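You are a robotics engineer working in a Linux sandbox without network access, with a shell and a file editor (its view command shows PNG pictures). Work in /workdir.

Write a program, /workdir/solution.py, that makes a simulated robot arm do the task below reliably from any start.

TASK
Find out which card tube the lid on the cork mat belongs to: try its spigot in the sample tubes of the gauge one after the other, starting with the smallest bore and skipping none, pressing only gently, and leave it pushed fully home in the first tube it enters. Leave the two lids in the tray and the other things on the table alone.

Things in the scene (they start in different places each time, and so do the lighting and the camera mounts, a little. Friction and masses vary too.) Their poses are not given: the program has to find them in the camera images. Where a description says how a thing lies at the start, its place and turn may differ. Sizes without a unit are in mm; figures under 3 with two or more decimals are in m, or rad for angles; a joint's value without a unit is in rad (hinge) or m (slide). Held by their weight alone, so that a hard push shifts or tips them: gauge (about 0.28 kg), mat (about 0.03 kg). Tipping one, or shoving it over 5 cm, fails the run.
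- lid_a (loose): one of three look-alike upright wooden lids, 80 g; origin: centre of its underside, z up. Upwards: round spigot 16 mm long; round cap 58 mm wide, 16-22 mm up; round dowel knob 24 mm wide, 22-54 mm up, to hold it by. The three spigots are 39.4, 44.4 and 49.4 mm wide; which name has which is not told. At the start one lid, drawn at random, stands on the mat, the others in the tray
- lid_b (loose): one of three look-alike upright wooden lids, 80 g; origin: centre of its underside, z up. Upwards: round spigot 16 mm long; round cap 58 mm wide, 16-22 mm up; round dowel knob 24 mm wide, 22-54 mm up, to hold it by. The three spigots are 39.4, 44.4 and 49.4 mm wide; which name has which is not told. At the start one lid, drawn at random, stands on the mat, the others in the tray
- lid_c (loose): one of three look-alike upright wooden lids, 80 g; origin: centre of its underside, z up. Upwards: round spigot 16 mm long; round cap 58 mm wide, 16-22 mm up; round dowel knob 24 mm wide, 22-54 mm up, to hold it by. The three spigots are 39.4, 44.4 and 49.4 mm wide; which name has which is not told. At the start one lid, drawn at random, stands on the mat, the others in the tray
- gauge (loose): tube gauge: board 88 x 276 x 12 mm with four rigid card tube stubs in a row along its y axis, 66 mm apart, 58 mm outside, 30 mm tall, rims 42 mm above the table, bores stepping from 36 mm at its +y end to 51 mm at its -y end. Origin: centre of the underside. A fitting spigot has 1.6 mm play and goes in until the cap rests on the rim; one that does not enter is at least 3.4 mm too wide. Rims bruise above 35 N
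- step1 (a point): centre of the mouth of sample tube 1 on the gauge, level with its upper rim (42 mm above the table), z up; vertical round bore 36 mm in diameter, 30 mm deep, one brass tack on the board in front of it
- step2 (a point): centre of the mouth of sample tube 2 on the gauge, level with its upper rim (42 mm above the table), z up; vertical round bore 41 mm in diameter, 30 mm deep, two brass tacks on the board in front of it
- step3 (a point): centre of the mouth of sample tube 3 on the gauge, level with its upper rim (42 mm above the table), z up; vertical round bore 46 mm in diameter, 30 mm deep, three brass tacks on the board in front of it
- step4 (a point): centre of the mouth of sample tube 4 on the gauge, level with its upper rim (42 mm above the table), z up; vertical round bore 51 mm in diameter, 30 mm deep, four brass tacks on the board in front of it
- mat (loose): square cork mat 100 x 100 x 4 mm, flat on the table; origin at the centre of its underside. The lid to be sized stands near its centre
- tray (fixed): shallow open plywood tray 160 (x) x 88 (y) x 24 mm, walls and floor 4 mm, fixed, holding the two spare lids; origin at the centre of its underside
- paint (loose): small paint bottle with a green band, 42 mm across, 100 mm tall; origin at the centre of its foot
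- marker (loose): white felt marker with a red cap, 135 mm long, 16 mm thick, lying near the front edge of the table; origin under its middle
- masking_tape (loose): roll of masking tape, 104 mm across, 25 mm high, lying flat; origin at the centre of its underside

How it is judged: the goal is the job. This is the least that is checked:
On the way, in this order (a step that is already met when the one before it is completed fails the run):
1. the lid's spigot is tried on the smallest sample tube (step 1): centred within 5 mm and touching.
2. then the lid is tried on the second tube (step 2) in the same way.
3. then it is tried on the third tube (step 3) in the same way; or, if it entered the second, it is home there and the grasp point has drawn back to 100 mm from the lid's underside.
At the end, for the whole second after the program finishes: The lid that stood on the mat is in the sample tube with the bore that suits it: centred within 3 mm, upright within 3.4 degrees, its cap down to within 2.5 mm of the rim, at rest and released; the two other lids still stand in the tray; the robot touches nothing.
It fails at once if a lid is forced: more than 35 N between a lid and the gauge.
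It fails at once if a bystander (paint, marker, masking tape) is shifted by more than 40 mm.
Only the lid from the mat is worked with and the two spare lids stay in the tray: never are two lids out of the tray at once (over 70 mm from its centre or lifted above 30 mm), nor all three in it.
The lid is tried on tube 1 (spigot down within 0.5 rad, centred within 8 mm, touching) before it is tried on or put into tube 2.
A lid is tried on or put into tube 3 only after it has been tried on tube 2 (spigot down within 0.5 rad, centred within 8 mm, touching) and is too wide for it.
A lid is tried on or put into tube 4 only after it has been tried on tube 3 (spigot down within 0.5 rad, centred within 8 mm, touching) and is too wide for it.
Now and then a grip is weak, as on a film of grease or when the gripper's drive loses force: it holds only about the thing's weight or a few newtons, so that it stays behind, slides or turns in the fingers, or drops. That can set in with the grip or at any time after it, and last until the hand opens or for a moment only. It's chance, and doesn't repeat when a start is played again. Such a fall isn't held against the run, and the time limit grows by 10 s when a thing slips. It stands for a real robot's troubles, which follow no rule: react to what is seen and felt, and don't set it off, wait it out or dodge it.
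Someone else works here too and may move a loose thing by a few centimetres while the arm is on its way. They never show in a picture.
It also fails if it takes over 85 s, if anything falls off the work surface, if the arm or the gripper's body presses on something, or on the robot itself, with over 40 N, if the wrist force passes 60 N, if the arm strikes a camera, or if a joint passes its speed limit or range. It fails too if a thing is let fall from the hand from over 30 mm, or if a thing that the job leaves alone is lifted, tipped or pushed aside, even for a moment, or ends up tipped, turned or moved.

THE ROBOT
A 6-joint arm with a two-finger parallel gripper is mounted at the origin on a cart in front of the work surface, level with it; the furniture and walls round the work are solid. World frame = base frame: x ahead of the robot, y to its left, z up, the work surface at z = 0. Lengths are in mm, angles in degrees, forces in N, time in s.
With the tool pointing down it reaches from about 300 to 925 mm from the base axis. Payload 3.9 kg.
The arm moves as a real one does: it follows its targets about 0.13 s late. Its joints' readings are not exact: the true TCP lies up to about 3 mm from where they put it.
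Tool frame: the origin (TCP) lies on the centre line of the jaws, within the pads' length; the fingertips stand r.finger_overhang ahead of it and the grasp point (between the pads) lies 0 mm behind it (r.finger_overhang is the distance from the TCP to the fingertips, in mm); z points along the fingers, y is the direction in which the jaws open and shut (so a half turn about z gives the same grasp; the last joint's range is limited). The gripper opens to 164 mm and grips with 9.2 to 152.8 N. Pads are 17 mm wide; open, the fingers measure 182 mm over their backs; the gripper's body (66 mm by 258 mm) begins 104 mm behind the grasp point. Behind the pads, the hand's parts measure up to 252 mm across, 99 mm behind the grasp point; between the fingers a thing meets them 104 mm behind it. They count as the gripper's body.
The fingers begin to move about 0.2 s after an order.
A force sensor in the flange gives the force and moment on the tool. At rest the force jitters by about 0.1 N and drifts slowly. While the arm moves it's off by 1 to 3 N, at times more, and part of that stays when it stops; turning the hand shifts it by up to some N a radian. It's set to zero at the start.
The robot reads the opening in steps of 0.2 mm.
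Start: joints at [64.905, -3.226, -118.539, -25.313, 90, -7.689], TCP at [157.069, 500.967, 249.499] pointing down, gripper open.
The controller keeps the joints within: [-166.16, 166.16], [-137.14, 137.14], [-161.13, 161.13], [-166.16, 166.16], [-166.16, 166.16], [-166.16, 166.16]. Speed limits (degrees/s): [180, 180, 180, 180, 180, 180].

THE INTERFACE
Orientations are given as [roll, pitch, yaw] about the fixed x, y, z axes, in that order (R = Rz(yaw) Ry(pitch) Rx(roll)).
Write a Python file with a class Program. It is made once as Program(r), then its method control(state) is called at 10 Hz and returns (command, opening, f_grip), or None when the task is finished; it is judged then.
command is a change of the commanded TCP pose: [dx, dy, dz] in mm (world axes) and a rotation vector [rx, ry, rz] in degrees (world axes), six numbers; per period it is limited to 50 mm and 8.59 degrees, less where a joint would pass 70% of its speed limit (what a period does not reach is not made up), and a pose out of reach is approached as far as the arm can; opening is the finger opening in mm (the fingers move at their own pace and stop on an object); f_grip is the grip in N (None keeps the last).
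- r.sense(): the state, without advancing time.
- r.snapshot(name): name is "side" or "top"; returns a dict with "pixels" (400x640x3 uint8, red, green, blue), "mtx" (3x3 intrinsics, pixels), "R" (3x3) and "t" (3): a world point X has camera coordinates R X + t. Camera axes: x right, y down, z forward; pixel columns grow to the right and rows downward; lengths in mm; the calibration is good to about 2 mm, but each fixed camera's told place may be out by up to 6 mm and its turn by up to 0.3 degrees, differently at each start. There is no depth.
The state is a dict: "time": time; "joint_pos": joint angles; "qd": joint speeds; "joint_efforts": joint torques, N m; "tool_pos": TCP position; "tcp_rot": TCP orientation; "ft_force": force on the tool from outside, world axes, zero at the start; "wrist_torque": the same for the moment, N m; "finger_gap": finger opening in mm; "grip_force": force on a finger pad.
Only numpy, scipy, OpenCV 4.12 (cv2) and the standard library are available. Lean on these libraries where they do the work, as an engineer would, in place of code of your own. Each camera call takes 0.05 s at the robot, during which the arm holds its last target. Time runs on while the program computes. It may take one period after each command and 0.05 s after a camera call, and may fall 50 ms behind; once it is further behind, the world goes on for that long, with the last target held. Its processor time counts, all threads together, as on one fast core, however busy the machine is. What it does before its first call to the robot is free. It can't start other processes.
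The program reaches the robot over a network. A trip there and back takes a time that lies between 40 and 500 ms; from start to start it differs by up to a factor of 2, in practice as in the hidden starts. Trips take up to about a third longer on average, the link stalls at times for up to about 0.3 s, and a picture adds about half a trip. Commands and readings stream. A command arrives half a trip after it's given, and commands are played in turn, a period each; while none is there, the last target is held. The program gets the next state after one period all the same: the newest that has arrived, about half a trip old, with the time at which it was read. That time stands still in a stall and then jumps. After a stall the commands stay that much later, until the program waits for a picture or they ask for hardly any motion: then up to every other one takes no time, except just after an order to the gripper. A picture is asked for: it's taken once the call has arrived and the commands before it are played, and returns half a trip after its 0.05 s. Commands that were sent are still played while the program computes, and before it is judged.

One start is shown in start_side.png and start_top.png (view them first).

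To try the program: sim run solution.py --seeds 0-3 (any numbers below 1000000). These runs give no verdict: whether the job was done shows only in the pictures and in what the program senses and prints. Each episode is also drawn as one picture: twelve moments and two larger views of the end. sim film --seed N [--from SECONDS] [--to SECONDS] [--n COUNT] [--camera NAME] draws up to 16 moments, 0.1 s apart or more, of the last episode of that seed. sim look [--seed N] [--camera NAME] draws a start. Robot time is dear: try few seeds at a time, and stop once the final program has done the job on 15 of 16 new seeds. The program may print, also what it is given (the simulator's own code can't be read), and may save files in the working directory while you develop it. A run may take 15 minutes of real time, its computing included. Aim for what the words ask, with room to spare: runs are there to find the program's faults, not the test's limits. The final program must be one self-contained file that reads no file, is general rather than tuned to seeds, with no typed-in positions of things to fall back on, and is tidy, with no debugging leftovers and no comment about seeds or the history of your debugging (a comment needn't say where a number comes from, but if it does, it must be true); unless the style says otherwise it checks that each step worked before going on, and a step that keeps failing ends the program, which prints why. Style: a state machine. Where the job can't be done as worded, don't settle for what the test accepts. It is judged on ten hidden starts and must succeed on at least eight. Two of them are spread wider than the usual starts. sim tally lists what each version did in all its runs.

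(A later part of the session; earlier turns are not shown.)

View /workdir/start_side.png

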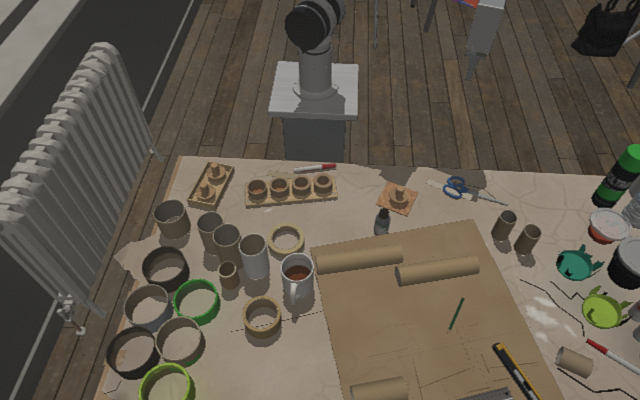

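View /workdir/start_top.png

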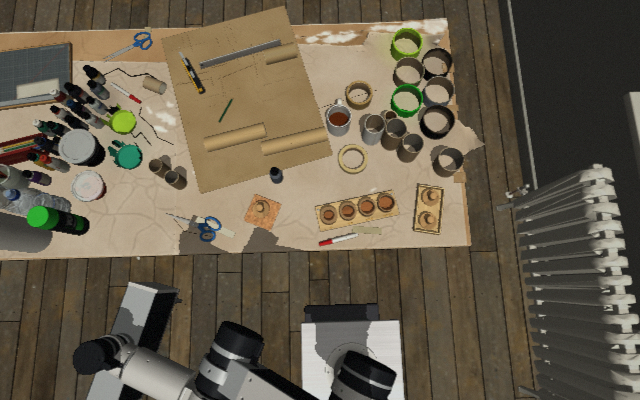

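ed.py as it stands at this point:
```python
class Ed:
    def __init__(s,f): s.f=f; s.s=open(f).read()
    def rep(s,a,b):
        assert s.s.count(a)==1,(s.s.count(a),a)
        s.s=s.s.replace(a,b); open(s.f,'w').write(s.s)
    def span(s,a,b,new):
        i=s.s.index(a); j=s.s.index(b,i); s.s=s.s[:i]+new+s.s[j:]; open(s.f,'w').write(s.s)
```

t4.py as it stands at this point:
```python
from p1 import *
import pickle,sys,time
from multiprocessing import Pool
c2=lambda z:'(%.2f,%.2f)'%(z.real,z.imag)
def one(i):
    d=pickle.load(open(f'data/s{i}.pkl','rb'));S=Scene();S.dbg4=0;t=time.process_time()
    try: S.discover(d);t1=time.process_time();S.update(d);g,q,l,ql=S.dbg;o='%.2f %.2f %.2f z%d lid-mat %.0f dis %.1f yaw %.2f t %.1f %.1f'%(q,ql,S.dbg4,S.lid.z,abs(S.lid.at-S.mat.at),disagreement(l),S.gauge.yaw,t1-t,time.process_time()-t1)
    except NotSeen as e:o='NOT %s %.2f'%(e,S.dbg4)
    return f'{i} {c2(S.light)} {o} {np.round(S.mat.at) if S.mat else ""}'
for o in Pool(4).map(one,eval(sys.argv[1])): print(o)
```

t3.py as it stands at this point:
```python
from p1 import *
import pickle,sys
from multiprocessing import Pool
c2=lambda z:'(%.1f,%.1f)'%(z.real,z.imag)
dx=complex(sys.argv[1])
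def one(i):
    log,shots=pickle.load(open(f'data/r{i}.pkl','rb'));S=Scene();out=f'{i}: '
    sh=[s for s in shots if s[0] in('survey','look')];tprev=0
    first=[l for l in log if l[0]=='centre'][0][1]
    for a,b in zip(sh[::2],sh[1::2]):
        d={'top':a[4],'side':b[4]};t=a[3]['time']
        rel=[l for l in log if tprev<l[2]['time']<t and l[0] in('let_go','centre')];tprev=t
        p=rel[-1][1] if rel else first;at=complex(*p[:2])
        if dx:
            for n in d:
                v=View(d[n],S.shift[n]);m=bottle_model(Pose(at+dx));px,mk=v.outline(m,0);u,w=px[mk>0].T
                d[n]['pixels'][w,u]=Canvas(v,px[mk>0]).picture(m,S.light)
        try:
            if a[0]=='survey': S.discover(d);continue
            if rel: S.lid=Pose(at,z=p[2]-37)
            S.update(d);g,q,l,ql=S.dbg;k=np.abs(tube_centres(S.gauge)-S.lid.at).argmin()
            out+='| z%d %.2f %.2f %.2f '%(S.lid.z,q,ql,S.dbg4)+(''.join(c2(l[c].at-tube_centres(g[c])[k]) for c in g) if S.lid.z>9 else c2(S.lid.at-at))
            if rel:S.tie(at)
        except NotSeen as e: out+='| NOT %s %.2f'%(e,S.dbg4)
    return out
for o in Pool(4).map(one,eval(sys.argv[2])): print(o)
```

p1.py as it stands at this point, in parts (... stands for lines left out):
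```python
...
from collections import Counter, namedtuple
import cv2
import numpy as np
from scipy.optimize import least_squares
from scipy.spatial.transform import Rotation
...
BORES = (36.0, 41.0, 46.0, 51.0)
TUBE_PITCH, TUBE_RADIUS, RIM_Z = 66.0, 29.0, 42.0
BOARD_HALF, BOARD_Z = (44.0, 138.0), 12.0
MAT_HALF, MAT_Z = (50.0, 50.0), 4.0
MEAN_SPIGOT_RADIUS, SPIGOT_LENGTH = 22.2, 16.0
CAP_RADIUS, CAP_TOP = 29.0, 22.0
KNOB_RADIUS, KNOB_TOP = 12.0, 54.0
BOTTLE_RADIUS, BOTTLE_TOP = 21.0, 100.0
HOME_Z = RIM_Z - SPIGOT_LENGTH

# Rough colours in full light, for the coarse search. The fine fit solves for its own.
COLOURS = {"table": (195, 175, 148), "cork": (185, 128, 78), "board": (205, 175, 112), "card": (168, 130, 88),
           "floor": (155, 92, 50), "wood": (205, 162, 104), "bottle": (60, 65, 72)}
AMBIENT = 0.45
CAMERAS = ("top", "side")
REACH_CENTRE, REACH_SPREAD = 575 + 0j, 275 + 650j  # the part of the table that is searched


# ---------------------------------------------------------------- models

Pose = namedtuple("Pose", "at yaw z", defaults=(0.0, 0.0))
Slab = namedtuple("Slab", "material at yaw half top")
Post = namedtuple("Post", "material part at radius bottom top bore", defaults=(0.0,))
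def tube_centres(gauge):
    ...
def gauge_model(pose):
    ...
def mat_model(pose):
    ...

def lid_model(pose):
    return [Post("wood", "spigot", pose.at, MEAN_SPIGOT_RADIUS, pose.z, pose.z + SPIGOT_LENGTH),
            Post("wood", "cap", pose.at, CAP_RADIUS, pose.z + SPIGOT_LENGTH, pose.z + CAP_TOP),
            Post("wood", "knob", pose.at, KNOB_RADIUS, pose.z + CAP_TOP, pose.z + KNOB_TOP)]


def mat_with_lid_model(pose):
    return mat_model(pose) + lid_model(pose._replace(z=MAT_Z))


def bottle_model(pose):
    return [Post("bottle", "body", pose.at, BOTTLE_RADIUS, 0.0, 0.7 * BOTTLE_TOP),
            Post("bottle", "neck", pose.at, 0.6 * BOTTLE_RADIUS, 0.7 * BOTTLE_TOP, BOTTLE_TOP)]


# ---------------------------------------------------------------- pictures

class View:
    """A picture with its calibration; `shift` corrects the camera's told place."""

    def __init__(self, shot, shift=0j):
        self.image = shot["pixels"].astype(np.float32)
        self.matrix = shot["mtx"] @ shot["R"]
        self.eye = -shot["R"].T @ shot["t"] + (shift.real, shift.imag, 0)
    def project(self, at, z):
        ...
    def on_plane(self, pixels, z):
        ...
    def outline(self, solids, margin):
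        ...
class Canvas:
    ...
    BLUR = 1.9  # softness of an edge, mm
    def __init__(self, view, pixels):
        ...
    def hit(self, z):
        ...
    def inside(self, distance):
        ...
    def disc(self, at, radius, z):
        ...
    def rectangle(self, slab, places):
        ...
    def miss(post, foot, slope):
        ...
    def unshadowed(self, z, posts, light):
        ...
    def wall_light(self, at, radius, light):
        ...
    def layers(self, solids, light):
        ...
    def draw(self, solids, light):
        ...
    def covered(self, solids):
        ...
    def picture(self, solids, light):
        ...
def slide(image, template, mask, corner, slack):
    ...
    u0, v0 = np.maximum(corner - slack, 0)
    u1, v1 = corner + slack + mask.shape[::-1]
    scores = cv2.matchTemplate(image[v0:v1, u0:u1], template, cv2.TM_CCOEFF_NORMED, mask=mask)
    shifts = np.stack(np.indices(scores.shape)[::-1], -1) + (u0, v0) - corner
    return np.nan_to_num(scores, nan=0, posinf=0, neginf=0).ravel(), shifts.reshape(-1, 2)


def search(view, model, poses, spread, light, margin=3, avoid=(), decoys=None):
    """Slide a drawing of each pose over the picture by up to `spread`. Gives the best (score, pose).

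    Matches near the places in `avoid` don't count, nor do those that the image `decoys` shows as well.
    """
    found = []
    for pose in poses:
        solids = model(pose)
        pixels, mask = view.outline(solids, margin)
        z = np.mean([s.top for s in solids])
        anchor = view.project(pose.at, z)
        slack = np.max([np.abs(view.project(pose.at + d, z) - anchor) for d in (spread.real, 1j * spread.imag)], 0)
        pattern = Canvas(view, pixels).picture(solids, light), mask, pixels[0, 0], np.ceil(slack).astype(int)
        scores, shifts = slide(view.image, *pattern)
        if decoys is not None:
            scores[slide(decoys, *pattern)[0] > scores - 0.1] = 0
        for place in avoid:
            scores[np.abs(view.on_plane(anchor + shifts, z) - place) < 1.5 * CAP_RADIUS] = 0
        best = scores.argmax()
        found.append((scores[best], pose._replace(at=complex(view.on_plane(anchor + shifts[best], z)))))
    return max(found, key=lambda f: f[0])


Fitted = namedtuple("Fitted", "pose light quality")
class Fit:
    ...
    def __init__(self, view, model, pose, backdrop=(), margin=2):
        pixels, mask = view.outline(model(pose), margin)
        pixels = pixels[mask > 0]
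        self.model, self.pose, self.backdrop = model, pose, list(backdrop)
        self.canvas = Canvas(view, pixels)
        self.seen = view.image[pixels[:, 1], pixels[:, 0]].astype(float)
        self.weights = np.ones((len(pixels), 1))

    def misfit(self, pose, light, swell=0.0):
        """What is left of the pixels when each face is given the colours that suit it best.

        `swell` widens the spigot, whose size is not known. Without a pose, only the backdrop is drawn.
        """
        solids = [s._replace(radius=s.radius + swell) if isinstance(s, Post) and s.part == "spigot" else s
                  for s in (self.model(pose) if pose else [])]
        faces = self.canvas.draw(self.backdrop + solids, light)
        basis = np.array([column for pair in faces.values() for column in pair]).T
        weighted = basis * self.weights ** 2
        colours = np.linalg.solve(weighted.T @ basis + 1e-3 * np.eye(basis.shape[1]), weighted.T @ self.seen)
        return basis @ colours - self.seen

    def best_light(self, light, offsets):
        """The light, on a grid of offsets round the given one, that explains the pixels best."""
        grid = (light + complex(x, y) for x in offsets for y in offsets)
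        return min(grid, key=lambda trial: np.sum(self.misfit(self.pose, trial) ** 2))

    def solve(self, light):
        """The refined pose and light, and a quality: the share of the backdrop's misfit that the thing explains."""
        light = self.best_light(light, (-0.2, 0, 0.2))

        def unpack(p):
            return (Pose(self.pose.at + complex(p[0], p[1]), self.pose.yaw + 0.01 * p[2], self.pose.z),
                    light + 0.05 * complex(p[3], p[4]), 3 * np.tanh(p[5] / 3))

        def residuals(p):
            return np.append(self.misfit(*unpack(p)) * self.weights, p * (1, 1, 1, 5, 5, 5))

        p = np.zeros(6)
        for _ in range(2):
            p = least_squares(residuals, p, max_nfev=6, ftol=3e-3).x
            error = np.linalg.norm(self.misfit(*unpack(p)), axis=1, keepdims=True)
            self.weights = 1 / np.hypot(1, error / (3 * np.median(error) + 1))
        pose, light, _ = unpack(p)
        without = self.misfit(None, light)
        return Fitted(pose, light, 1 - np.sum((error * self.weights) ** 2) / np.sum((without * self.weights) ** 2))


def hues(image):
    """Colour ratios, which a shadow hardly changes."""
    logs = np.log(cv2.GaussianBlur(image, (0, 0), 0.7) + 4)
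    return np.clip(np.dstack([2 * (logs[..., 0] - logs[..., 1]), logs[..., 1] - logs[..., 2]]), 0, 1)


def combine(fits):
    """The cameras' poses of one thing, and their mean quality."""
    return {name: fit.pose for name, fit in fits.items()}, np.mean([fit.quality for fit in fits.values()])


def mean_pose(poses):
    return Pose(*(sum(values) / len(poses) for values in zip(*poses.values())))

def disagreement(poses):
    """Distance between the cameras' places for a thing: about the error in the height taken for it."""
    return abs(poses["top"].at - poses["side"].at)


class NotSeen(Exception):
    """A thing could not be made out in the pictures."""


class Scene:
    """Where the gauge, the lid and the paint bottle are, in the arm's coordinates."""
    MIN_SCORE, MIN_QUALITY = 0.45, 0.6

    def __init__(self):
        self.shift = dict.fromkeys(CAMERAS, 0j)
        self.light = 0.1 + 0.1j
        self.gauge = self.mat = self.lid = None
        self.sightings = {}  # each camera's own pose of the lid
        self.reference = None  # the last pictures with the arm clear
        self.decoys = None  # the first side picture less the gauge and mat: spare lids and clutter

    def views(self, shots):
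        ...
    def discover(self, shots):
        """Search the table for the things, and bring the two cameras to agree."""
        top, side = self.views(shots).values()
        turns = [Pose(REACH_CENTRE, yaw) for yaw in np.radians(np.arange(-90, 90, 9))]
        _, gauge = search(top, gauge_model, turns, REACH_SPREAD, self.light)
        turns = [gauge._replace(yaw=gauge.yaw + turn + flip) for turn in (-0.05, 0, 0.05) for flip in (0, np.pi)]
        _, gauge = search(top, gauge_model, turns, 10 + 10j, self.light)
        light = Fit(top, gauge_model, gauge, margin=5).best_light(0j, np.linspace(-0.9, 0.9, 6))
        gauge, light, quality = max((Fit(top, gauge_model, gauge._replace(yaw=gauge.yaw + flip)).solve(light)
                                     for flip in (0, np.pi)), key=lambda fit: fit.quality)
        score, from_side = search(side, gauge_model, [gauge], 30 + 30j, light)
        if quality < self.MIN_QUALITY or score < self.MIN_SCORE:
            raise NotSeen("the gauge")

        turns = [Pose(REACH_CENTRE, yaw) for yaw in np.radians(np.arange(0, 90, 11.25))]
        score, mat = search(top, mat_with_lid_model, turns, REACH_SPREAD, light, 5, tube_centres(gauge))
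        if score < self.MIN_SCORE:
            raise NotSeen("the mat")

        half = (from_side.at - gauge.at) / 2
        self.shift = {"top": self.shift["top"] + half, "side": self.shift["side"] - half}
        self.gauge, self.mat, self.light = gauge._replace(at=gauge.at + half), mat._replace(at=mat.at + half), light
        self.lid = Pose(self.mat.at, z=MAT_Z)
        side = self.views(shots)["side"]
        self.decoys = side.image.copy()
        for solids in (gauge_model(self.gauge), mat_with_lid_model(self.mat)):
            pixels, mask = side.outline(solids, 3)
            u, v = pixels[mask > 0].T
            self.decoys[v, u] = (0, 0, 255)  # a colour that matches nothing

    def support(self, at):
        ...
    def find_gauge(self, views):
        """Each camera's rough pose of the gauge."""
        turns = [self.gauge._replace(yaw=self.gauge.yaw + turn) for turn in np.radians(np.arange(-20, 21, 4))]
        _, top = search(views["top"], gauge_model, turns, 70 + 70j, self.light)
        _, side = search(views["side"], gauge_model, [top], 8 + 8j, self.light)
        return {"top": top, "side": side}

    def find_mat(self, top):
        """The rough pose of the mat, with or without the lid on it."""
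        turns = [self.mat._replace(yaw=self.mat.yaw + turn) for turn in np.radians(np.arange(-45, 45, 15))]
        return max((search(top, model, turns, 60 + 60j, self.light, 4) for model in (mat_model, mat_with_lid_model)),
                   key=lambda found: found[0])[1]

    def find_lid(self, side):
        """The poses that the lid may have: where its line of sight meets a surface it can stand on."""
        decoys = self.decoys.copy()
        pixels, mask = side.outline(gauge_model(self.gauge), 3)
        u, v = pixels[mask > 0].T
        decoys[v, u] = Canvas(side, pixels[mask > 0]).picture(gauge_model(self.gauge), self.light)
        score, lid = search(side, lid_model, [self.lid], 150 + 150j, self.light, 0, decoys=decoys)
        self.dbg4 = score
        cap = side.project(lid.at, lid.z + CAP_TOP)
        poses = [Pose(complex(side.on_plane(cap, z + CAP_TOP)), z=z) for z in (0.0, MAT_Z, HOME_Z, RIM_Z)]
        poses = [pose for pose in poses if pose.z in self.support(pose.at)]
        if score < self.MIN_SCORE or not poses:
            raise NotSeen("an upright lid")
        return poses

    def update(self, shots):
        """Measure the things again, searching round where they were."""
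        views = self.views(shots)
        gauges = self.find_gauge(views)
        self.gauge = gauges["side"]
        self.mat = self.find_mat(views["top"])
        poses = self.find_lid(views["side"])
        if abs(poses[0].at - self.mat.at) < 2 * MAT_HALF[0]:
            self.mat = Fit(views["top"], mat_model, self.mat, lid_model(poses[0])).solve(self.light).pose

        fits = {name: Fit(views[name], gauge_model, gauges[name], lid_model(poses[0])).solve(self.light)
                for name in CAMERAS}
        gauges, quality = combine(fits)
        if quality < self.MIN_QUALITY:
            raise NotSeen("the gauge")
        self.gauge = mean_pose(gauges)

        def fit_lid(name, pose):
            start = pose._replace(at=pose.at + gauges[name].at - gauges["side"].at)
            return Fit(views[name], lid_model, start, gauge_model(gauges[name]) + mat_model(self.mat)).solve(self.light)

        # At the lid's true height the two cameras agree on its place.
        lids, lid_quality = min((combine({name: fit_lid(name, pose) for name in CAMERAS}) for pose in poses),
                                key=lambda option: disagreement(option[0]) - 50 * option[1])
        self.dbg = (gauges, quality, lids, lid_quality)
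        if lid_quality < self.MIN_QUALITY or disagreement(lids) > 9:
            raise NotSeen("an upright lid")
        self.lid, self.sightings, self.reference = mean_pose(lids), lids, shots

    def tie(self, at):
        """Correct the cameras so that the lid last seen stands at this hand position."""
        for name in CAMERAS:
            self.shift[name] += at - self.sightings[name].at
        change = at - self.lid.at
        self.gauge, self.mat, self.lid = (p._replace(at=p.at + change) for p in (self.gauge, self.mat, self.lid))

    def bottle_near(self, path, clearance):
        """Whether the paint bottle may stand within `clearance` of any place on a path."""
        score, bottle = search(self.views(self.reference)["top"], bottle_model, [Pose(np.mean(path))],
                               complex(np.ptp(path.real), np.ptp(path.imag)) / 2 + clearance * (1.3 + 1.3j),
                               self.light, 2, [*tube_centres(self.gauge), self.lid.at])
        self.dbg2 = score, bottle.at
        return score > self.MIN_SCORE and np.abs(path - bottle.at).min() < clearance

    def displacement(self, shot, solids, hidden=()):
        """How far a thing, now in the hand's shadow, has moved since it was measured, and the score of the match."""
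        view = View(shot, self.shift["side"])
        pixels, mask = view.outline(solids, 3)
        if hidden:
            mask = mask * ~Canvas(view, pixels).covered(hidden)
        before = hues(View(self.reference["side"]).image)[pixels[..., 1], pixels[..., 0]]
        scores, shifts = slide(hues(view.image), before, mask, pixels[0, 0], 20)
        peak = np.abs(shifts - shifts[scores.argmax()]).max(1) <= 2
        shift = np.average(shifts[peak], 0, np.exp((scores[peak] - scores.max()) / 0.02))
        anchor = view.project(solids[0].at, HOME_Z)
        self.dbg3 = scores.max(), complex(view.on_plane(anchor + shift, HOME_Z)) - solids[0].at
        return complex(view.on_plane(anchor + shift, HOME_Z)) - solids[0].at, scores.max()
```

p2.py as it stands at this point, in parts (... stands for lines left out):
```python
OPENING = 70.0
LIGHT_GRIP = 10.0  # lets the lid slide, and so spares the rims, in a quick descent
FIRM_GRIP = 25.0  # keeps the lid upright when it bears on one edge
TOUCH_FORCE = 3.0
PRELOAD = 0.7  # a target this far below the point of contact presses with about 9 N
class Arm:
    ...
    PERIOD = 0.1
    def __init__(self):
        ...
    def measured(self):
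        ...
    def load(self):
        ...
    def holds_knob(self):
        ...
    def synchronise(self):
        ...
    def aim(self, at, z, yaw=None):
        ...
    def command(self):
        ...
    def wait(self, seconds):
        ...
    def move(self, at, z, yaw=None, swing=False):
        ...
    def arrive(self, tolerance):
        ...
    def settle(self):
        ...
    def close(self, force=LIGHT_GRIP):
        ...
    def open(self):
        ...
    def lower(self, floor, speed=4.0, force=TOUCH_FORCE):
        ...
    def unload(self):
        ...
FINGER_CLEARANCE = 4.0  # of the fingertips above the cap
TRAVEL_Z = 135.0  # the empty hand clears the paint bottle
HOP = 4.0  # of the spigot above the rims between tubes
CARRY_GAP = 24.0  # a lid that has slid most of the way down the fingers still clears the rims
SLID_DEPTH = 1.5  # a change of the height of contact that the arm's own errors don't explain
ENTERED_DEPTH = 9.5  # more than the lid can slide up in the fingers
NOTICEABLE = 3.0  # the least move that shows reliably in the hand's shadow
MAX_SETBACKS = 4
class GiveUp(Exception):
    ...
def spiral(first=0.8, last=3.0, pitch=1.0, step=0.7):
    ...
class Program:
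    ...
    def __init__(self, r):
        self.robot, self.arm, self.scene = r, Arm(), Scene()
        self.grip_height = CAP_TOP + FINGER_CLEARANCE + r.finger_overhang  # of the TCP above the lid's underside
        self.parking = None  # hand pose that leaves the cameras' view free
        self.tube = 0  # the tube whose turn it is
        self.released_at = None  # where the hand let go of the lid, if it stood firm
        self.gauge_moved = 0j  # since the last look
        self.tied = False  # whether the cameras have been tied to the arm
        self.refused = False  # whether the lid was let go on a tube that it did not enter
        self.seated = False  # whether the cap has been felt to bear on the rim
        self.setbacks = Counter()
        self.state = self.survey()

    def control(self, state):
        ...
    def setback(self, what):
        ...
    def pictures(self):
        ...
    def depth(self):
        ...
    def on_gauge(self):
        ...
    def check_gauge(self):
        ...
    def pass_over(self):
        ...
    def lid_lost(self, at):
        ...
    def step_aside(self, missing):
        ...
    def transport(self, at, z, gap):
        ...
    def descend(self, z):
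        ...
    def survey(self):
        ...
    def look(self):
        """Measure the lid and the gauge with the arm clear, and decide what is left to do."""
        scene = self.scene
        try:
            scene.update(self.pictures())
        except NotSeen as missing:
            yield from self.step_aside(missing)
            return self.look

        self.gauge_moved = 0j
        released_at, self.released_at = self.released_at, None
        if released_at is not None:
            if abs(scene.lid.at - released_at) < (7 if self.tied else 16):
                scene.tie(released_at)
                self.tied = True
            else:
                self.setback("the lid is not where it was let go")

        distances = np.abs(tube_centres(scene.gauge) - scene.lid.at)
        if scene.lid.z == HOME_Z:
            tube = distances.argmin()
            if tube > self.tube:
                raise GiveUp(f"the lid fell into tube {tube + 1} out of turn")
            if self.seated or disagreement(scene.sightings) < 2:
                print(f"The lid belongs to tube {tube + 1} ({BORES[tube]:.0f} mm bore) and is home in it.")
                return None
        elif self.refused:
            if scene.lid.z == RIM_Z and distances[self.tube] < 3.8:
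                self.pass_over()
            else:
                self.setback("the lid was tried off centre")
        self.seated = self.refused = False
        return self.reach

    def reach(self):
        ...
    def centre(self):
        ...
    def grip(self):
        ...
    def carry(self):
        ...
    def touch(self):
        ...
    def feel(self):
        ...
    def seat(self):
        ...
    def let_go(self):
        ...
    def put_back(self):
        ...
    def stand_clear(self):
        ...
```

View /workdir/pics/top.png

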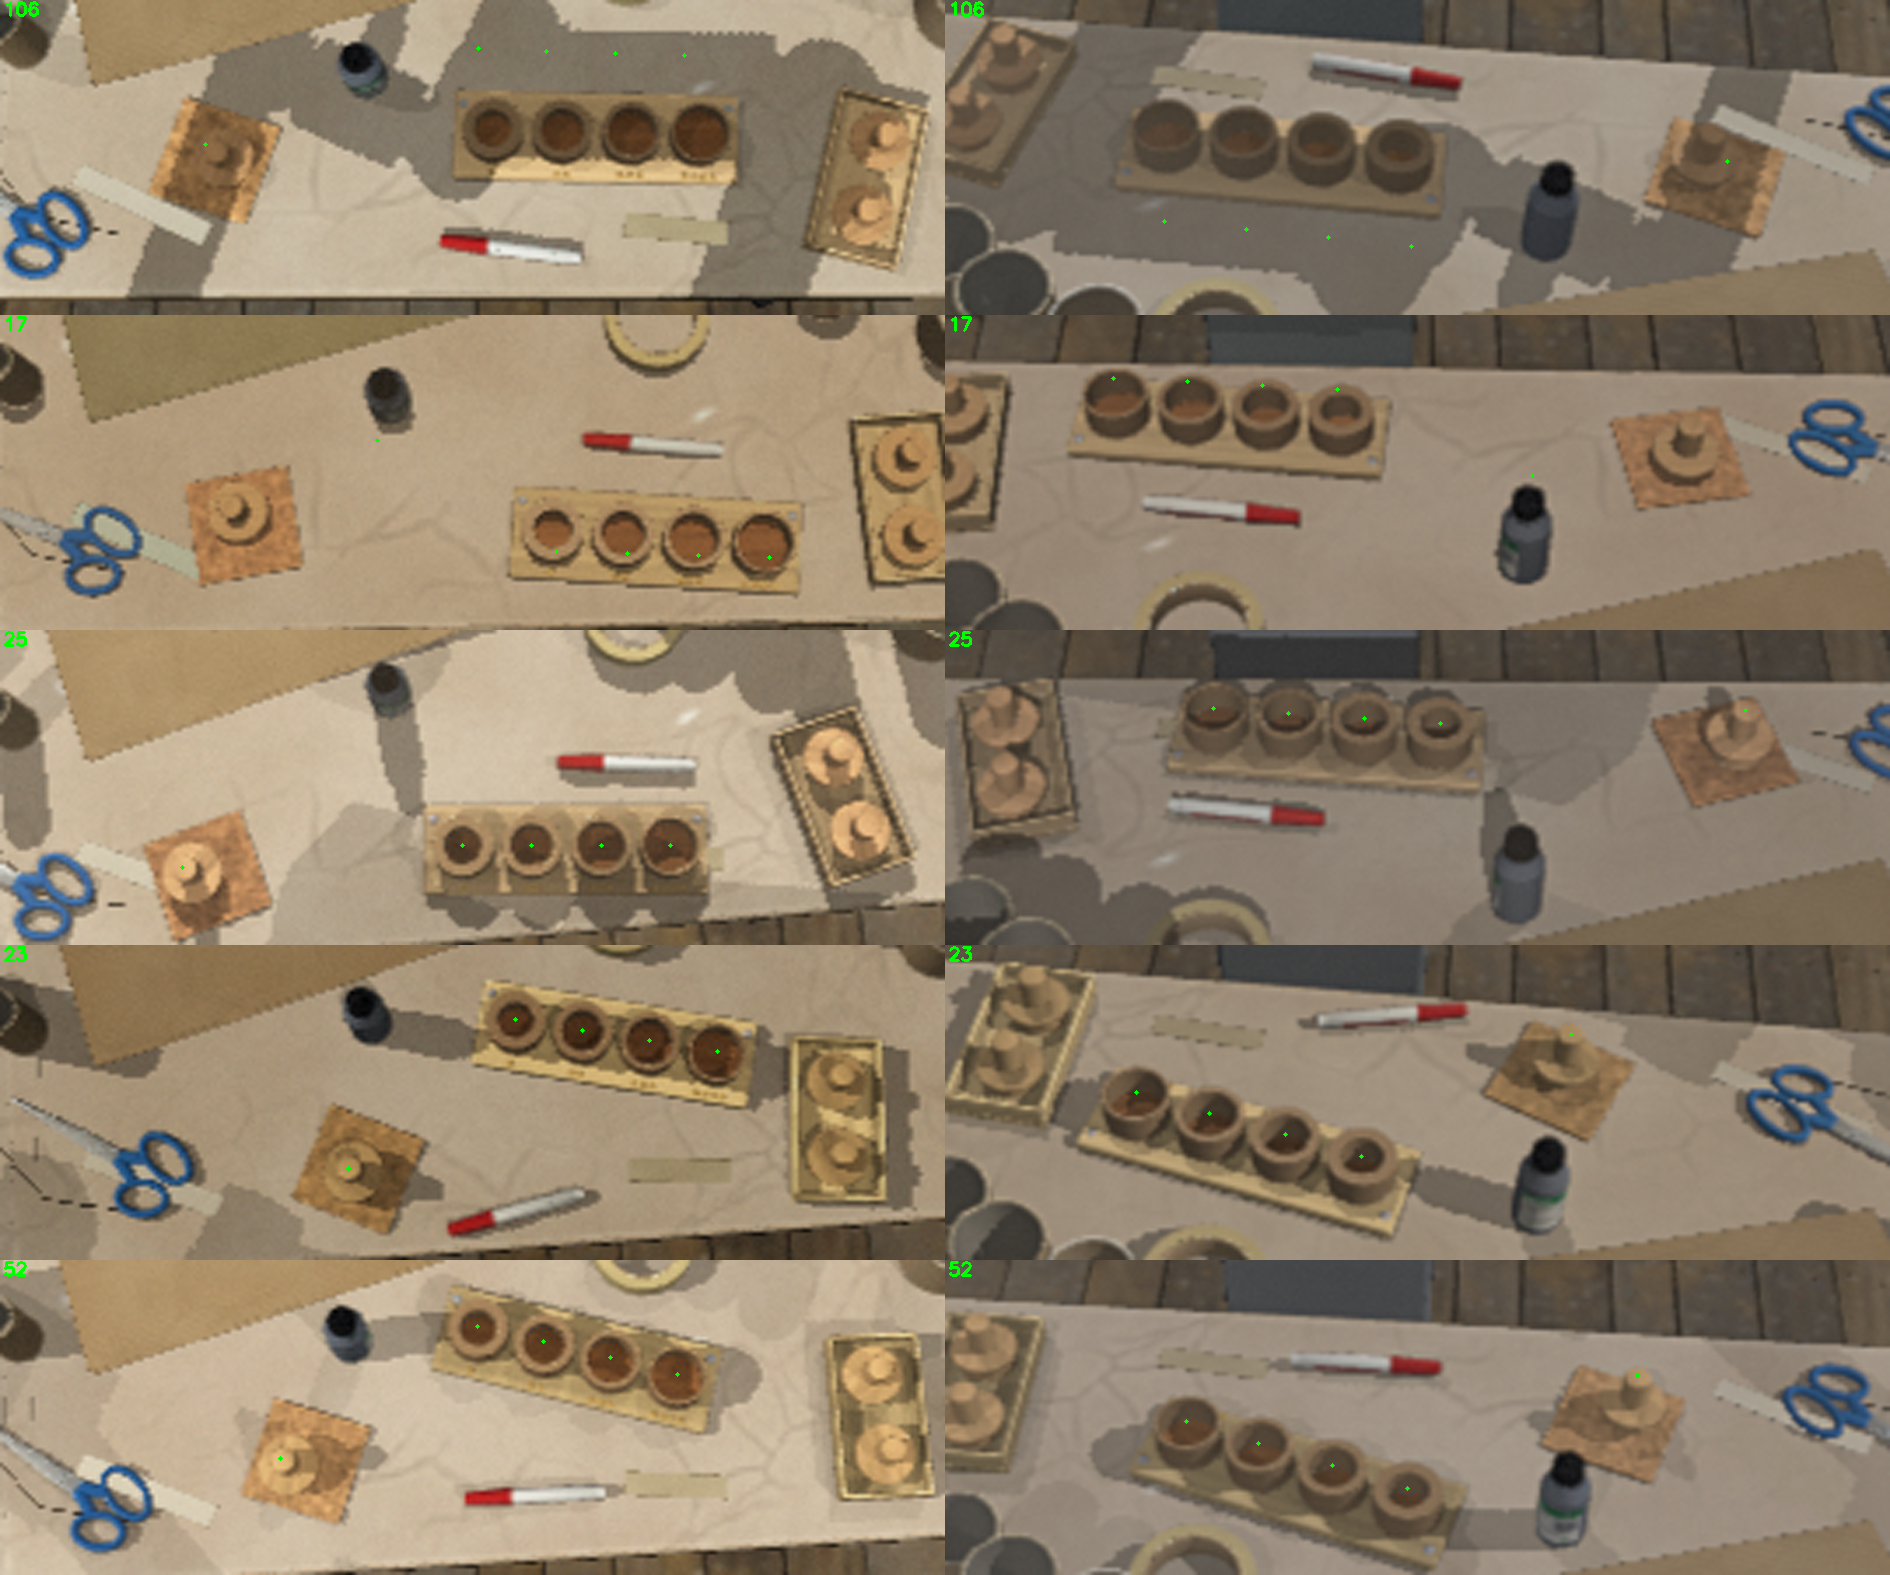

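```bash
cd /workdir; cp p1.py p1_old.py; python3 - <<'E'
from ed import Ed
e=Ed('p1.py')
e.span('def hues','def combine','')
e.rep('''class View:''','''def features(image, brightness):
    """Two colour ratios, which a shadow hardly changes, and the log brightness with the given weight."""
    logs = np.log(cv2.GaussianBlur(image, (0, 0), 0.7) + 4)
    red, green, blue = logs[..., 0], logs[..., 1], logs[..., 2]
    return np.dstack([np.clip(2 * (red - green), -0.2, 1), np.clip(green - blue, -0.2, 1), brightness * green])


class View:''')
e.span('def search(','Fitted =','''def search(view, model, poses, spread, light, margin=3, brightness=0.25, ground=(), avoid=(), decoys=None):
    """Slide a drawing of each pose, on `ground`, over the picture by up to `spread`. Gives the best (score, pose).

    Matches near the places in `avoid` don't count, nor do those that the image `decoys` shows as well.
    """
    found, image = [], features(view.image, brightness)
    for pose in poses:
        solids = model(pose)
        pixels, mask = view.outline(solids, margin)
        z = np.mean([s.top for s in solids])
        anchor = view.project(pose.at, z)
        slack = np.max([np.abs(view.project(pose.at + d, z) - anchor) for d in (spread.real, 1j * spread.imag)], 0)
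        template = features(Canvas(view, pixels).picture([*ground, *solids], light), brightness)
        pattern = template, mask, pixels[0, 0], np.ceil(slack).astype(int)
        scores, shifts = slide(image, *pattern)
        if decoys is not None:
            scores[slide(features(decoys, brightness), *pattern)[0] > scores - 0.1] = 0
        for place in avoid:
            scores[np.abs(view.on_plane(anchor + shifts, z) - place) < 1.5 * CAP_RADIUS] = 0
        best = scores.argmax()
        found.append((scores[best], pose._replace(at=complex(view.on_plane(anchor + shifts[best], z)))))
    return max(found, key=lambda f: f[0])


def find_light(views, gauges):
    """The light under which the drawn gauge and its shadows look most like both pictures."""
    patches = []
    for name, view in views.items():
        pixels, mask = view.outline(gauge_model(gauges[name]), 8)
        pixels = pixels[mask > 0][::3]
        patches.append((Canvas(view, pixels), gauge_model(gauges[name]), view.image[pixels[:, 1], pixels[:, 0], 1]))

    def likeness(light):
        return sum(np.corrcoef(canvas.picture(solids, light)[:, 1], green)[0, 1] for canvas, solids, green in patches)

    return max((run * np.exp(1j * turn) for run in (0.1, 0.3, 0.6, 0.95, 1.4)
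                for turn in np.linspace(0, 2 * np.pi, 6 + int(12 * run), endpoint=False)), key=likeness)


''')
e.rep('''        self.weights = np.ones((len(pixels), 1))
''','''        self.weights = np.ones((len(pixels), 1))  # low for pixels that show something else
        self.whitening = np.eye(3)  # plays down the colour direction of shadows that are not drawn
''')
e.rep("        return basis @ colours - self.seen\n","        return (basis @ colours - self.seen) @ self.whitening\n")
e.span('    def best_light','        def unpack','''    def solve(self, light):
        """The refined pose and light, and a quality: the share of the backdrop's misfit that the thing explains."""
        light = min((light + complex(x, y) for x in (-0.2, 0, 0.2) for y in (-0.2, 0, 0.2)),
                    key=lambda trial: np.sum(self.misfit(self.pose, trial) ** 2))

''')
e.span('        p = np.zeros(6)','\n\ndef combine','''        p = np.zeros(6)
        for _ in range(3):
            p = least_squares(residuals, p, max_nfev=5, ftol=3e-3).x
            self.whitening = np.eye(3)
            left = self.misfit(*unpack(p))
            variances, axes = np.linalg.eigh(np.cov(left.T))
            self.whitening = axes * np.sqrt((variances[0] + NOISE) / (variances + NOISE))
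            error = np.linalg.norm(left @ self.whitening, axis=1, keepdims=True)
            self.weights = 1 / np.hypot(1, error / (3 * np.median(error) + 1))
        pose, light, _ = unpack(p)
        without = self.misfit(None, light)
        return Fitted(pose, light, 1 - np.sum((error * self.weights) ** 2) / np.sum((without * self.weights) ** 2))
''')
e.rep("AMBIENT = 0.45\n","AMBIENT = 0.45\nNOISE = 25.0  # variance of a colour channel that no fit is expected to explain\n")
e.rep("p * (1, 1, 1, 5, 5, 5)","p * (1, 1, 1, 3, 3, 3)")
e.span('''        light = Fit(top, gauge_model, gauge, margin=5)''','''        half = (from''','''        score, from_side = search(side, gauge_model, [gauge], 30 + 30j, self.light)
        light = find_light({"top": top, "side": side}, {"top": gauge, "side": from_side})
        gauge, light, quality = max((Fit(top, gauge_model, gauge._replace(yaw=gauge.yaw + flip)).solve(light)
                                     for flip in (0, np.pi)), key=lambda fit: fit.quality)
        if quality < self.MIN_QUALITY or score < self.MIN_SCORE:
            raise NotSeen("the gauge")

        turns = [Pose(REACH_CENTRE, yaw) for yaw in np.radians(np.arange(0, 90, 15))]
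        score, mat = search(top, mat_model, turns, REACH_SPREAD, light, 5, avoid=tube_centres(gauge))
        self.dbg5 = score
        if score < self.MIN_SCORE:
            raise NotSeen("the mat")

''')
e.rep("np.arange(-90, 90, 9)","np.arange(-90, 90, 10)")
e.span('def mat_with_lid_model','def bottle_model','')
e.rep("mat_with_lid_model(self.mat))","mat_model(self.mat) + lid_model(self.lid))")
e.span('    def find_mat','    def tie','''    def find_mat(self, top):
        turns = [self.mat._replace(yaw=self.mat.yaw + turn) for turn in np.radians(np.arange(-45, 45, 7.5))]
        return search(top, mat_model, turns, 60 + 60j, self.light, 4)[1]

    def lid_guesses(self, side):
        """Poses that the lid may have: where it was left, on the mat, and anywhere nearby."""
        if self.tied:
            yield self.lid._replace(z=min(self.support(self.lid.at), key=lambda z: abs(z - self.lid.z)))
        if abs(self.lid.at - self.mat.at) < 2 * MAT_HALF[0]:
            score, lid = search(side, lid_model, [Pose(self.mat.at, z=MAT_Z)], 40 + 40j, self.light, 2, 0.5,
                                ground=mat_model(self.mat))
            self.dbg4 = score
            if score > self.MIN_SCORE:
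                yield lid
        decoys = self.decoys.copy()
        pixels, mask = side.outline(gauge_model(self.gauge), 3)
        u, v = pixels[mask > 0].T
        decoys[v, u] = Canvas(side, pixels[mask > 0]).picture(gauge_model(self.gauge), self.light)
        score, lid = search(side, lid_model, [self.lid], 150 + 150j, self.light, 0, 1.5, decoys=decoys)
        self.dbg4 = -score
        cap = side.project(lid.at, lid.z + CAP_TOP)
        for z in (HOME_Z, RIM_Z, MAT_Z, 0.0):
            at = complex(side.on_plane(cap, z + CAP_TOP))
            if score > self.MIN_SCORE and z in self.support(at):
                yield Pose(at, z=z)

    def update(self, shots):
        """Measure the things again, searching round where they were."""
        views = self.views(shots)
        rough = self.find_gauge(views)
        gauges, quality = combine({name: Fit(view, gauge_model, rough[name], lid_model(self.lid)).solve(self.light)
                                   for name, view in views.items()})
        if quality < self.MIN_QUALITY or disagreement(gauges) > self.MAX_DISAGREEMENT:
            raise NotSeen("the gauge")
        self.gauge, self.mat = mean_pose(gauges), self.find_mat(views["top"])

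        def fit_lid(name, pose):
            tube = np.abs(tube_centres(self.gauge) - pose.at).argmin()
            start = pose._replace(at=pose.at + (tube_centres(gauges[name]) - tube_centres(self.gauge))[tube])
            return Fit(views[name], lid_model, start, gauge_model(gauges[name]) + mat_model(self.mat)).solve(self.light)

        best, best_quality = None, self.MIN_QUALITY
        self.dbg4 = 0; self.dbg6 = quality
        for guess in self.lid_guesses(views["side"]):
            lids, quality = combine({name: fit_lid(name, guess) for name in CAMERAS})
            if best is None or quality > best_quality: self.dbg = (gauges, self.dbg6, lids, quality)
            if quality > best_quality and disagreement(lids) < self.MAX_DISAGREEMENT:
                best, best_quality = lids, quality
                if quality > self.SURE_QUALITY:
                    break
        if best is None:
            raise NotSeen("an upright lid")
        self.lid, self.sightings, self.reference = mean_pose(best), best, shots

''')
e.rep("    MIN_SCORE, MIN_QUALITY = 0.45, 0.6\n","    MIN_SCORE, MIN_QUALITY, SURE_QUALITY, MAX_DISAGREEMENT = 0.45, 0.45, 0.7, 9.0\n")
e.rep("        self.sightings = {}","        self.tied = False  # whether the cameras have been tied to the arm\n        self.sightings = {}")
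e.rep("        change = at - self.lid.at\n","        self.tied, change = True, at - self.lid.at\n")
e.rep("self.light, 2, [*tube_centres(self.gauge), self.lid.at])","self.light, 2, 1.0, avoid=[*tube_centres(self.gauge), self.lid.at])")
e.rep('hues(View(self.reference["side"]).image)','features(View(self.reference["side"]).image, 0)');e.rep("hues(view.image)","features(view.image, 0)")
e=Ed('p2.py')
e.rep("        self.tied = False  # whether the cameras have been tied to the arm\n","")
e.rep("                self.tied = True\n","")
e.rep("(7 if self.tied else 16)","(7 if scene.tied else 16)")
e.s=e.s.replace("self.tied","self.scene.tied");open('p2.py','w').write(e.s)
E
sed -i "s/S.dbg4=0;/S.dbg4=S.dbg5=0;/; s/{o} /{o} {S.dbg5:.2f} /" t4.py; export OMP_NUM_THREADS=1; python3 t4.py "[106,*range(0,64)]"; python3 t3.py 0 "[1,2,3,4,5,6,7,8,9,10,11,12]" | cut -c1-250
```

```text
106 (-0.49,0.88) 0.91 0.63 -0.62 z4 lid-mat 15 dis 5.2 yaw -0.02 t 2.8 2.2 0.93 (514+374j)
0 (-0.04,0.19) 0.96 0.95 0.88 z4 lid-mat 3 dis 1.3 yaw -0.29 t 2.8 1.5 0.94 (493+452j)
1 (0.12,-0.17) 0.97 0.90 0.82 z4 lid-mat 12 dis 1.0 yaw 0.27 t 2.7 1.4 0.90 (477+361j)
2 (0.03,0.51) 0.96 0.95 0.86 z4 lid-mat 10 dis 5.4 yaw -0.24 t 2.6 1.6 0.92 (492+343j)
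3 (0.15,0.00) 0.97 0.92 0.91 z4 lid-mat 4 dis 1.8 yaw 0.05 t 2.6 1.7 0.89 (492+235j)
4 (0.34,-0.12) 0.97 0.93 0.80 z4 lid-mat 11 dis 4.2 yaw -0.25 t 2.9 1.6 0.89 (473+332j)
5 (-0.08,-0.15) 0.96 0.92 0.88 z4 lid-mat 10 dis 2.9 yaw -0.13 t 2.7 1.5 0.92 (463+306j)
6 (0.20,-0.01) 0.96 0.90 0.76 z4 lid-mat 13 dis 1.6 yaw -0.07 t 2.6 1.5 0.84 (453+386j)
7 (-0.07,0.03) 0.96 0.94 0.81 z4 lid-mat 5 dis 1.0 yaw -0.16 t 2.7 1.2 0.96 (521+270j)
8 (-0.11,0.11) 0.96 0.92 0.87 z4 lid-mat 7 dis 1.2 yaw 0.17 t 2.6 1.8 0.87 (494+236j)
9 (0.26,0.01) 0.96 0.92 0.61 z4 lid-mat 10 dis 3.6 yaw 0.17 t 2.6 1.7 0.92 (515+370j)
10 (-0.08,-0.15) 0.95 0.86 0.75 z4 lid-mat 11 dis 4.6 yaw -0.21 t 2.3 1.5 0.96 (468+230j)
11 (0.66,0.62) 0.96 0.94 0.75 z4 lid-mat 9 dis 2.5 yaw -0.28 t 2.7 1.5 0.89 (458+349j)
12 (-0.06,-0.11) 0.96 0.90 0.82 z4 lid-mat 9 dis 2.9 yaw -0.19 t 2.6 1.6 0.94 (478+351j)
13 (0.31,0.07) 0.97 0.91 0.77 z4 lid-mat 12 dis 0.7 yaw -0.14 t 2.9 1.7 0.96 (487+406j)
14 (-0.24,-0.17) 0.97 0.87 0.90 z4 lid-mat 4 dis 3.8 yaw 0.22 t 2.5 1.4 0.91 (569+244j)
15 (-0.02,-0.20) 0.95 0.91 0.94 z4 lid-mat 10 dis 1.4 yaw -0.27 t 2.7 1.4 0.91 (505+309j)
16 (0.16,-0.10) 0.97 0.94 0.84 z4 lid-mat 10 dis 2.5 yaw -0.09 t 2.6 1.5 0.93 (506+366j)
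17 (0.17,0.03) 0.97 0.94 0.83 z4 lid-mat 10 dis 1.7 yaw -0.08 t 2.9 1.4 0.91 (480+343j)
18 (-0.12,0.08) 0.96 0.94 0.89 z4 lid-mat 11 dis 3.8 yaw -0.25 t 2.7 1.3 0.92 (521+399j)
19 (-0.09,-0.02) 0.96 0.87 0.82 z4 lid-mat 7 dis 2.2 yaw -0.26 t 2.5 1.5 0.97 (484+331j)
20 (-0.37,-0.90) 0.97 0.94 0.84 z4 lid-mat 13 dis 2.0 yaw 0.01 t 2.7 1.3 0.91 (473+334j)
21 (0.07,-0.30) 0.96 0.91 0.83 z4 lid-mat 16 dis 2.3 yaw -0.25 t 2.5 1.5 0.92 (471+431j)
22 (-0.06,0.10) 0.95 0.93 0.74 z4 lid-mat 12 dis 1.5 yaw 0.09 t 2.8 1.5 0.81 (510+371j)
23 (0.29,1.28) 0.94 0.85 0.83 z4 lid-mat 8 dis 3.5 yaw -0.23 t 2.8 1.5 0.92 (468+238j)
24 (0.21,-0.04) 0.95 0.93 0.88 z4 lid-mat 3 dis 2.9 yaw 0.00 t 2.6 1.6 0.83 (462+318j)
25 (1.14,0.14) 0.90 0.93 0.58 z4 lid-mat 11 dis 1.8 yaw -0.08 t 2.8 1.3 0.93 (460+386j)
26 (-0.20,0.08) 0.97 0.90 0.91 z4 lid-mat 12 dis 4.1 yaw 0.13 t 2.3 1.4 0.94 (495+303j)
27 (0.09,-0.24) 0.96 0.88 0.64 z4 lid-mat 24 dis 0.3 yaw -0.11 t 2.7 1.5 0.95 (490+246j)
28 (0.23,-0.14) 0.96 0.95 0.72 z4 lid-mat 14 dis 1.1 yaw -0.28 t 2.7 1.6 0.89 (470+409j)
29 (-0.10,0.03) 0.96 0.89 0.84 z4 lid-mat 10 dis 2.1 yaw -0.14 t 2.8 1.6 0.92 (475+297j)
30 (0.09,-0.56) 0.97 0.93 0.89 z4 lid-mat 10 dis 2.0 yaw 0.06 t 2.6 1.4 0.91 (480+323j)
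31 (0.21,-0.18) 0.96 0.93 0.60 z4 lid-mat 18 dis 1.7 yaw -0.02 t 2.4 1.5 0.91 (569+196j)
32 (-0.11,-0.07) 0.96 0.94 0.89 z4 lid-mat 3 dis 3.3 yaw -0.10 t 2.7 1.4 0.89 (498+459j)
33 (-0.03,-0.55) 0.95 0.87 0.79 z4 lid-mat 13 dis 3.1 yaw -0.15 t 2.6 1.3 0.96 (526+336j)
34 (0.08,-0.18) 0.95 0.93 0.80 z4 lid-mat 7 dis 0.5 yaw 0.09 t 2.8 1.4 0.82 (507+410j)
35 (-0.14,0.18) 0.96 0.93 0.74 z4 lid-mat 17 dis 1.6 yaw 0.27 t 2.7 1.5 0.88 (464+346j)
36 (0.16,-0.04) 0.96 0.93 0.71 z4 lid-mat 12 dis 3.0 yaw -0.06 t 2.7 1.5 0.89 (478+356j)
37 (0.01,0.19) 0.96 0.94 0.94 z4 lid-mat 6 dis 1.8 yaw 0.12 t 2.8 1.6 0.86 (517+383j)
38 (-0.03,0.21) 0.96 0.94 0.91 z4 lid-mat 9 dis 1.1 yaw 0.08 t 2.9 1.5 0.90 (517+292j)
39 (-0.22,0.12) 0.97 0.95 0.84 z4 lid-mat 11 dis 1.6 yaw -0.12 t 2.8 1.2 0.93 (467+448j)
40 (0.00,0.18) 0.97 0.91 0.95 z4 lid-mat 9 dis 3.5 yaw -0.27 t 2.6 1.8 0.89 (451+260j)
41 (-0.12,0.03) 0.97 0.94 0.80 z4 lid-mat 5 dis 1.1 yaw 0.19 t 2.7 1.4 0.95 (516+384j)
42 (0.29,0.04) 0.96 0.92 0.90 z4 lid-mat 8 dis 3.6 yaw 0.12 t 2.7 1.4 0.90 (475+430j)
43 (-0.14,-0.09) 0.96 0.91 0.89 z4 lid-mat 8 dis 4.6 yaw 0.20 t 2.9 1.2 0.89 (515+339j)
44 (0.60,-0.25) 0.96 0.90 0.75 z4 lid-mat 6 dis 2.8 yaw 0.28 t 2.8 1.5 0.93 (483+435j)
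45 (0.74,0.63) 0.96 0.92 0.82 z4 lid-mat 13 dis 5.6 yaw 0.19 t 2.6 1.6 0.89 (479+298j)
46 (-0.22,-0.13) 0.95 0.90 0.91 z4 lid-mat 6 dis 1.1 yaw 0.08 t 2.7 1.5 0.82 (514+257j)
47 (-0.11,0.03) 0.97 0.92 0.72 z4 lid-mat 14 dis 2.4 yaw -0.24 t 2.8 1.5 0.94 (512+347j)
48 (0.34,-0.06) 0.96 0.93 0.91 z4 lid-mat 4 dis 3.9 yaw 0.12 t 2.8 1.2 0.93 (472+431j)
49 (-0.23,-0.05) 0.95 0.92 0.81 z4 lid-mat 2 dis 4.7 yaw 0.07 t 2.6 1.4 0.95 (507+363j)
50 (-0.02,0.42) 0.97 0.93 0.93 z4 lid-mat 8 dis 1.0 yaw 0.29 t 2.8 1.4 0.91 (455+358j)
51 (-0.21,0.15) 0.96 0.92 0.82 z4 lid-mat 11 dis 0.7 yaw -0.17 t 2.7 1.4 0.88 (506+374j)
52 (-0.76,-0.88) 0.92 0.73 0.52 z4 lid-mat 15 dis 0.2 yaw -0.30 t 2.8 1.5 0.91 (493+288j)
53 (0.12,-0.11) 0.97 0.92 0.84 z4 lid-mat 2 dis 2.6 yaw 0.26 t 2.8 1.6 0.96 (527+356j)
54 (-0.12,0.22) 0.95 0.89 0.91 z4 lid-mat 5 dis 3.0 yaw 0.05 t 2.7 1.2 0.92 (540+249j)
55 (0.15,-0.04) 0.96 0.92 0.64 z4 lid-mat 17 dis 1.3 yaw -0.16 t 2.8 1.5 0.92 (478+429j)
56 (0.49,-0.29) 0.96 0.90 0.75 z4 lid-mat 11 dis 2.0 yaw 0.13 t 2.7 1.5 0.93 (474+339j)
57 (-0.15,0.08) 0.97 0.90 0.85 z4 lid-mat 8 dis 1.3 yaw -0.10 t 2.9 1.4 0.95 (492+317j)
58 (-0.18,-0.26) 0.97 0.90 0.81 z4 lid-mat 20 dis 1.5 yaw -0.17 t 3.0 1.5 0.87 (476+173j)
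59 (-0.03,-0.02) 0.96 0.92 0.67 z4 lid-mat 10 dis 1.7 yaw -0.08 t 2.7 1.5 0.93 (522+338j)
60 (0.16,0.63) 0.96 0.93 0.84 z4 lid-mat 3 dis 2.2 yaw 0.30 t 2.9 1.5 0.91 (523+347j)
61 (-0.08,0.10) 0.96 0.95 0.90 z4 lid-mat 7 dis 1.9 yaw 0.12 t 2.6 1.4 0.90 (475+417j)
62 (-0.23,0.12) 0.95 0.93 0.82 z4 lid-mat 2 dis 2.5 yaw -0.13 t 2.7 1.3 0.95 (503+429j)
63 (0.16,-0.28) 0.96 0.90 0.84 z4 lid-mat 5 dis 0.6 yaw 0.00 t 2.2 1.1 0.95 (503+342j)
1: | z4 0.97 0.90 0.82 (0.4,-0.2)| z4 0.97 0.91 0.77 (-1.6,2.9)| z42 0.96 0.82 0.00 (0.5,-0.3)(0.6,-0.6)| z26 0.96 0.81 0.00 (0.3,-0.1)(-1.3,0.7)
2: | z4 0.96 0.95 0.86 (0.1,-0.1)| z4 0.96 0.95 0.92 (7.3,1.8)| z4 0.96 0.95 0.00 (-0.4,-0.2)| z4 0.96 0.95 0.00 (-2.5,-11.2)| z42 0.95 0.91 0.00 (-0.4,1.8)(0.1,0.6)| z26 0.95 0.82 0.00 (-0.4,0.7)(0.7,1.8)
3: | z4 0.97 0.91 0.91 (0.2,0.1)| z4 0.97 0.92 0.92 (1.0,-2.5)| NOT an upright lid -0.64| NOT an upright lid -0.64| z0 0.97 0.94 0.00 (-0.5,-0.5)| z42 0.96 0.88 0.00 (0.4,0.6)(-1.1,0.5)| z26 0.96 0.78 0.00 (-0.1,-0.3)(-1.0,0.2)
4: | z4 0.97 0.93 0.79 (0.0,-0.0)| z4 0.97 0.94 0.75 (-4.0,-2.6)| z42 0.96 0.90 0.00 (-0.8,0.7)(-0.6,0.4)| z42 0.96 0.91 0.00 (-1.3,0.5)(-1.3,0.1)| z26 0.96 0.81 0.00 (-0.4,1.0)(-0.3,0.7)
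5: | z4 0.96 0.92 0.88 (0.1,-0.1)| z4 0.96 0.91 0.85 (-2.1,-1.4)| z42 0.95 0.89 0.00 (-1.5,-0.1)(-2.2,-0.1)| z26 0.95 0.88 0.00 (0.6,0.4)(-0.4,0.4)
6: | z4 0.96 0.90 0.76 (0.0,-0.1)| z4 0.96 0.90 0.76 (2.8,1.8)| z42 0.94 0.83 -0.90 (-7.7,1.2)(-8.3,0.3)| z42 0.94 0.87 0.00 (0.1,1.0)(-0.4,0.3)| z26 0.95 0.83 0.00 (0.6,-0.6)(-0.5,-0.4)
7: | z4 0.96 0.94 0.81 (0.1,-0.0)| z4 0.96 0.94 0.80 (-0.8,0.1)| z42 0.95 0.86 0.00 (-0.7,-0.1)(-0.9,-0.3)| z26 0.95 0.83 0.00 (0.4,-0.1)(-0.8,-0.4)
8: | z4 0.96 0.92 0.87 (-0.1,0.1)| z4 0.96 0.91 0.84 (-2.2,-4.2)| z42 0.94 0.89 0.00 (0.5,-0.8)(-0.5,-0.7)| z26 0.95 0.85 0.00 (0.5,0.9)(-0.3,0.4)
9: | z4 0.96 0.92 0.61 (-0.1,0.0)| z4 0.96 0.92 0.65 (2.2,1.3)| z4 0.96 0.93 0.00 (-0.2,-0.3)| z4 0.96 0.93 0.00 (4.9,2.6)| z42 0.95 0.84 0.00 (-0.1,0.1)(0.8,-0.5)| z42 0.95 0.84 0.00 (0.0,0.2)(0.6,-0.4)| z42 0.95 0.84 0.00 (-0.0,0.2)(0.6,-0.4)| z42 
10: | z4 0.96 0.86 0.74 (-0.1,-0.1)| z4 0.95 0.86 0.74 (-2.6,4.1)| z42 0.95 0.88 0.00 (-0.2,-0.3)(-0.6,0.3)| z26 0.95 0.84 0.00 (0.3,-0.2)(-0.5,0.3)
11: | z4 0.96 0.94 0.75 (0.3,-0.0)| z4 0.96 0.94 0.71 (-3.2,-2.9)| z42 0.95 0.86 0.00 (-0.5,0.2)(0.4,0.5)| z42 0.95 0.91 0.00 (0.9,-0.4)(1.6,-0.1)| z26 0.95 0.79 0.00 (0.3,-0.1)(-0.0,-0.2)
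12: | z4 0.96 0.90 0.82 (0.1,-0.1)| z4 0.96 0.91 0.81 (-1.9,0.6)| z42 0.95 0.88 0.00 (-0.8,-0.1)(-0.6,-0.0)| z26 0.95 0.82 0.00 (-0.7,-0.5)(-0.4,-0.2)
```

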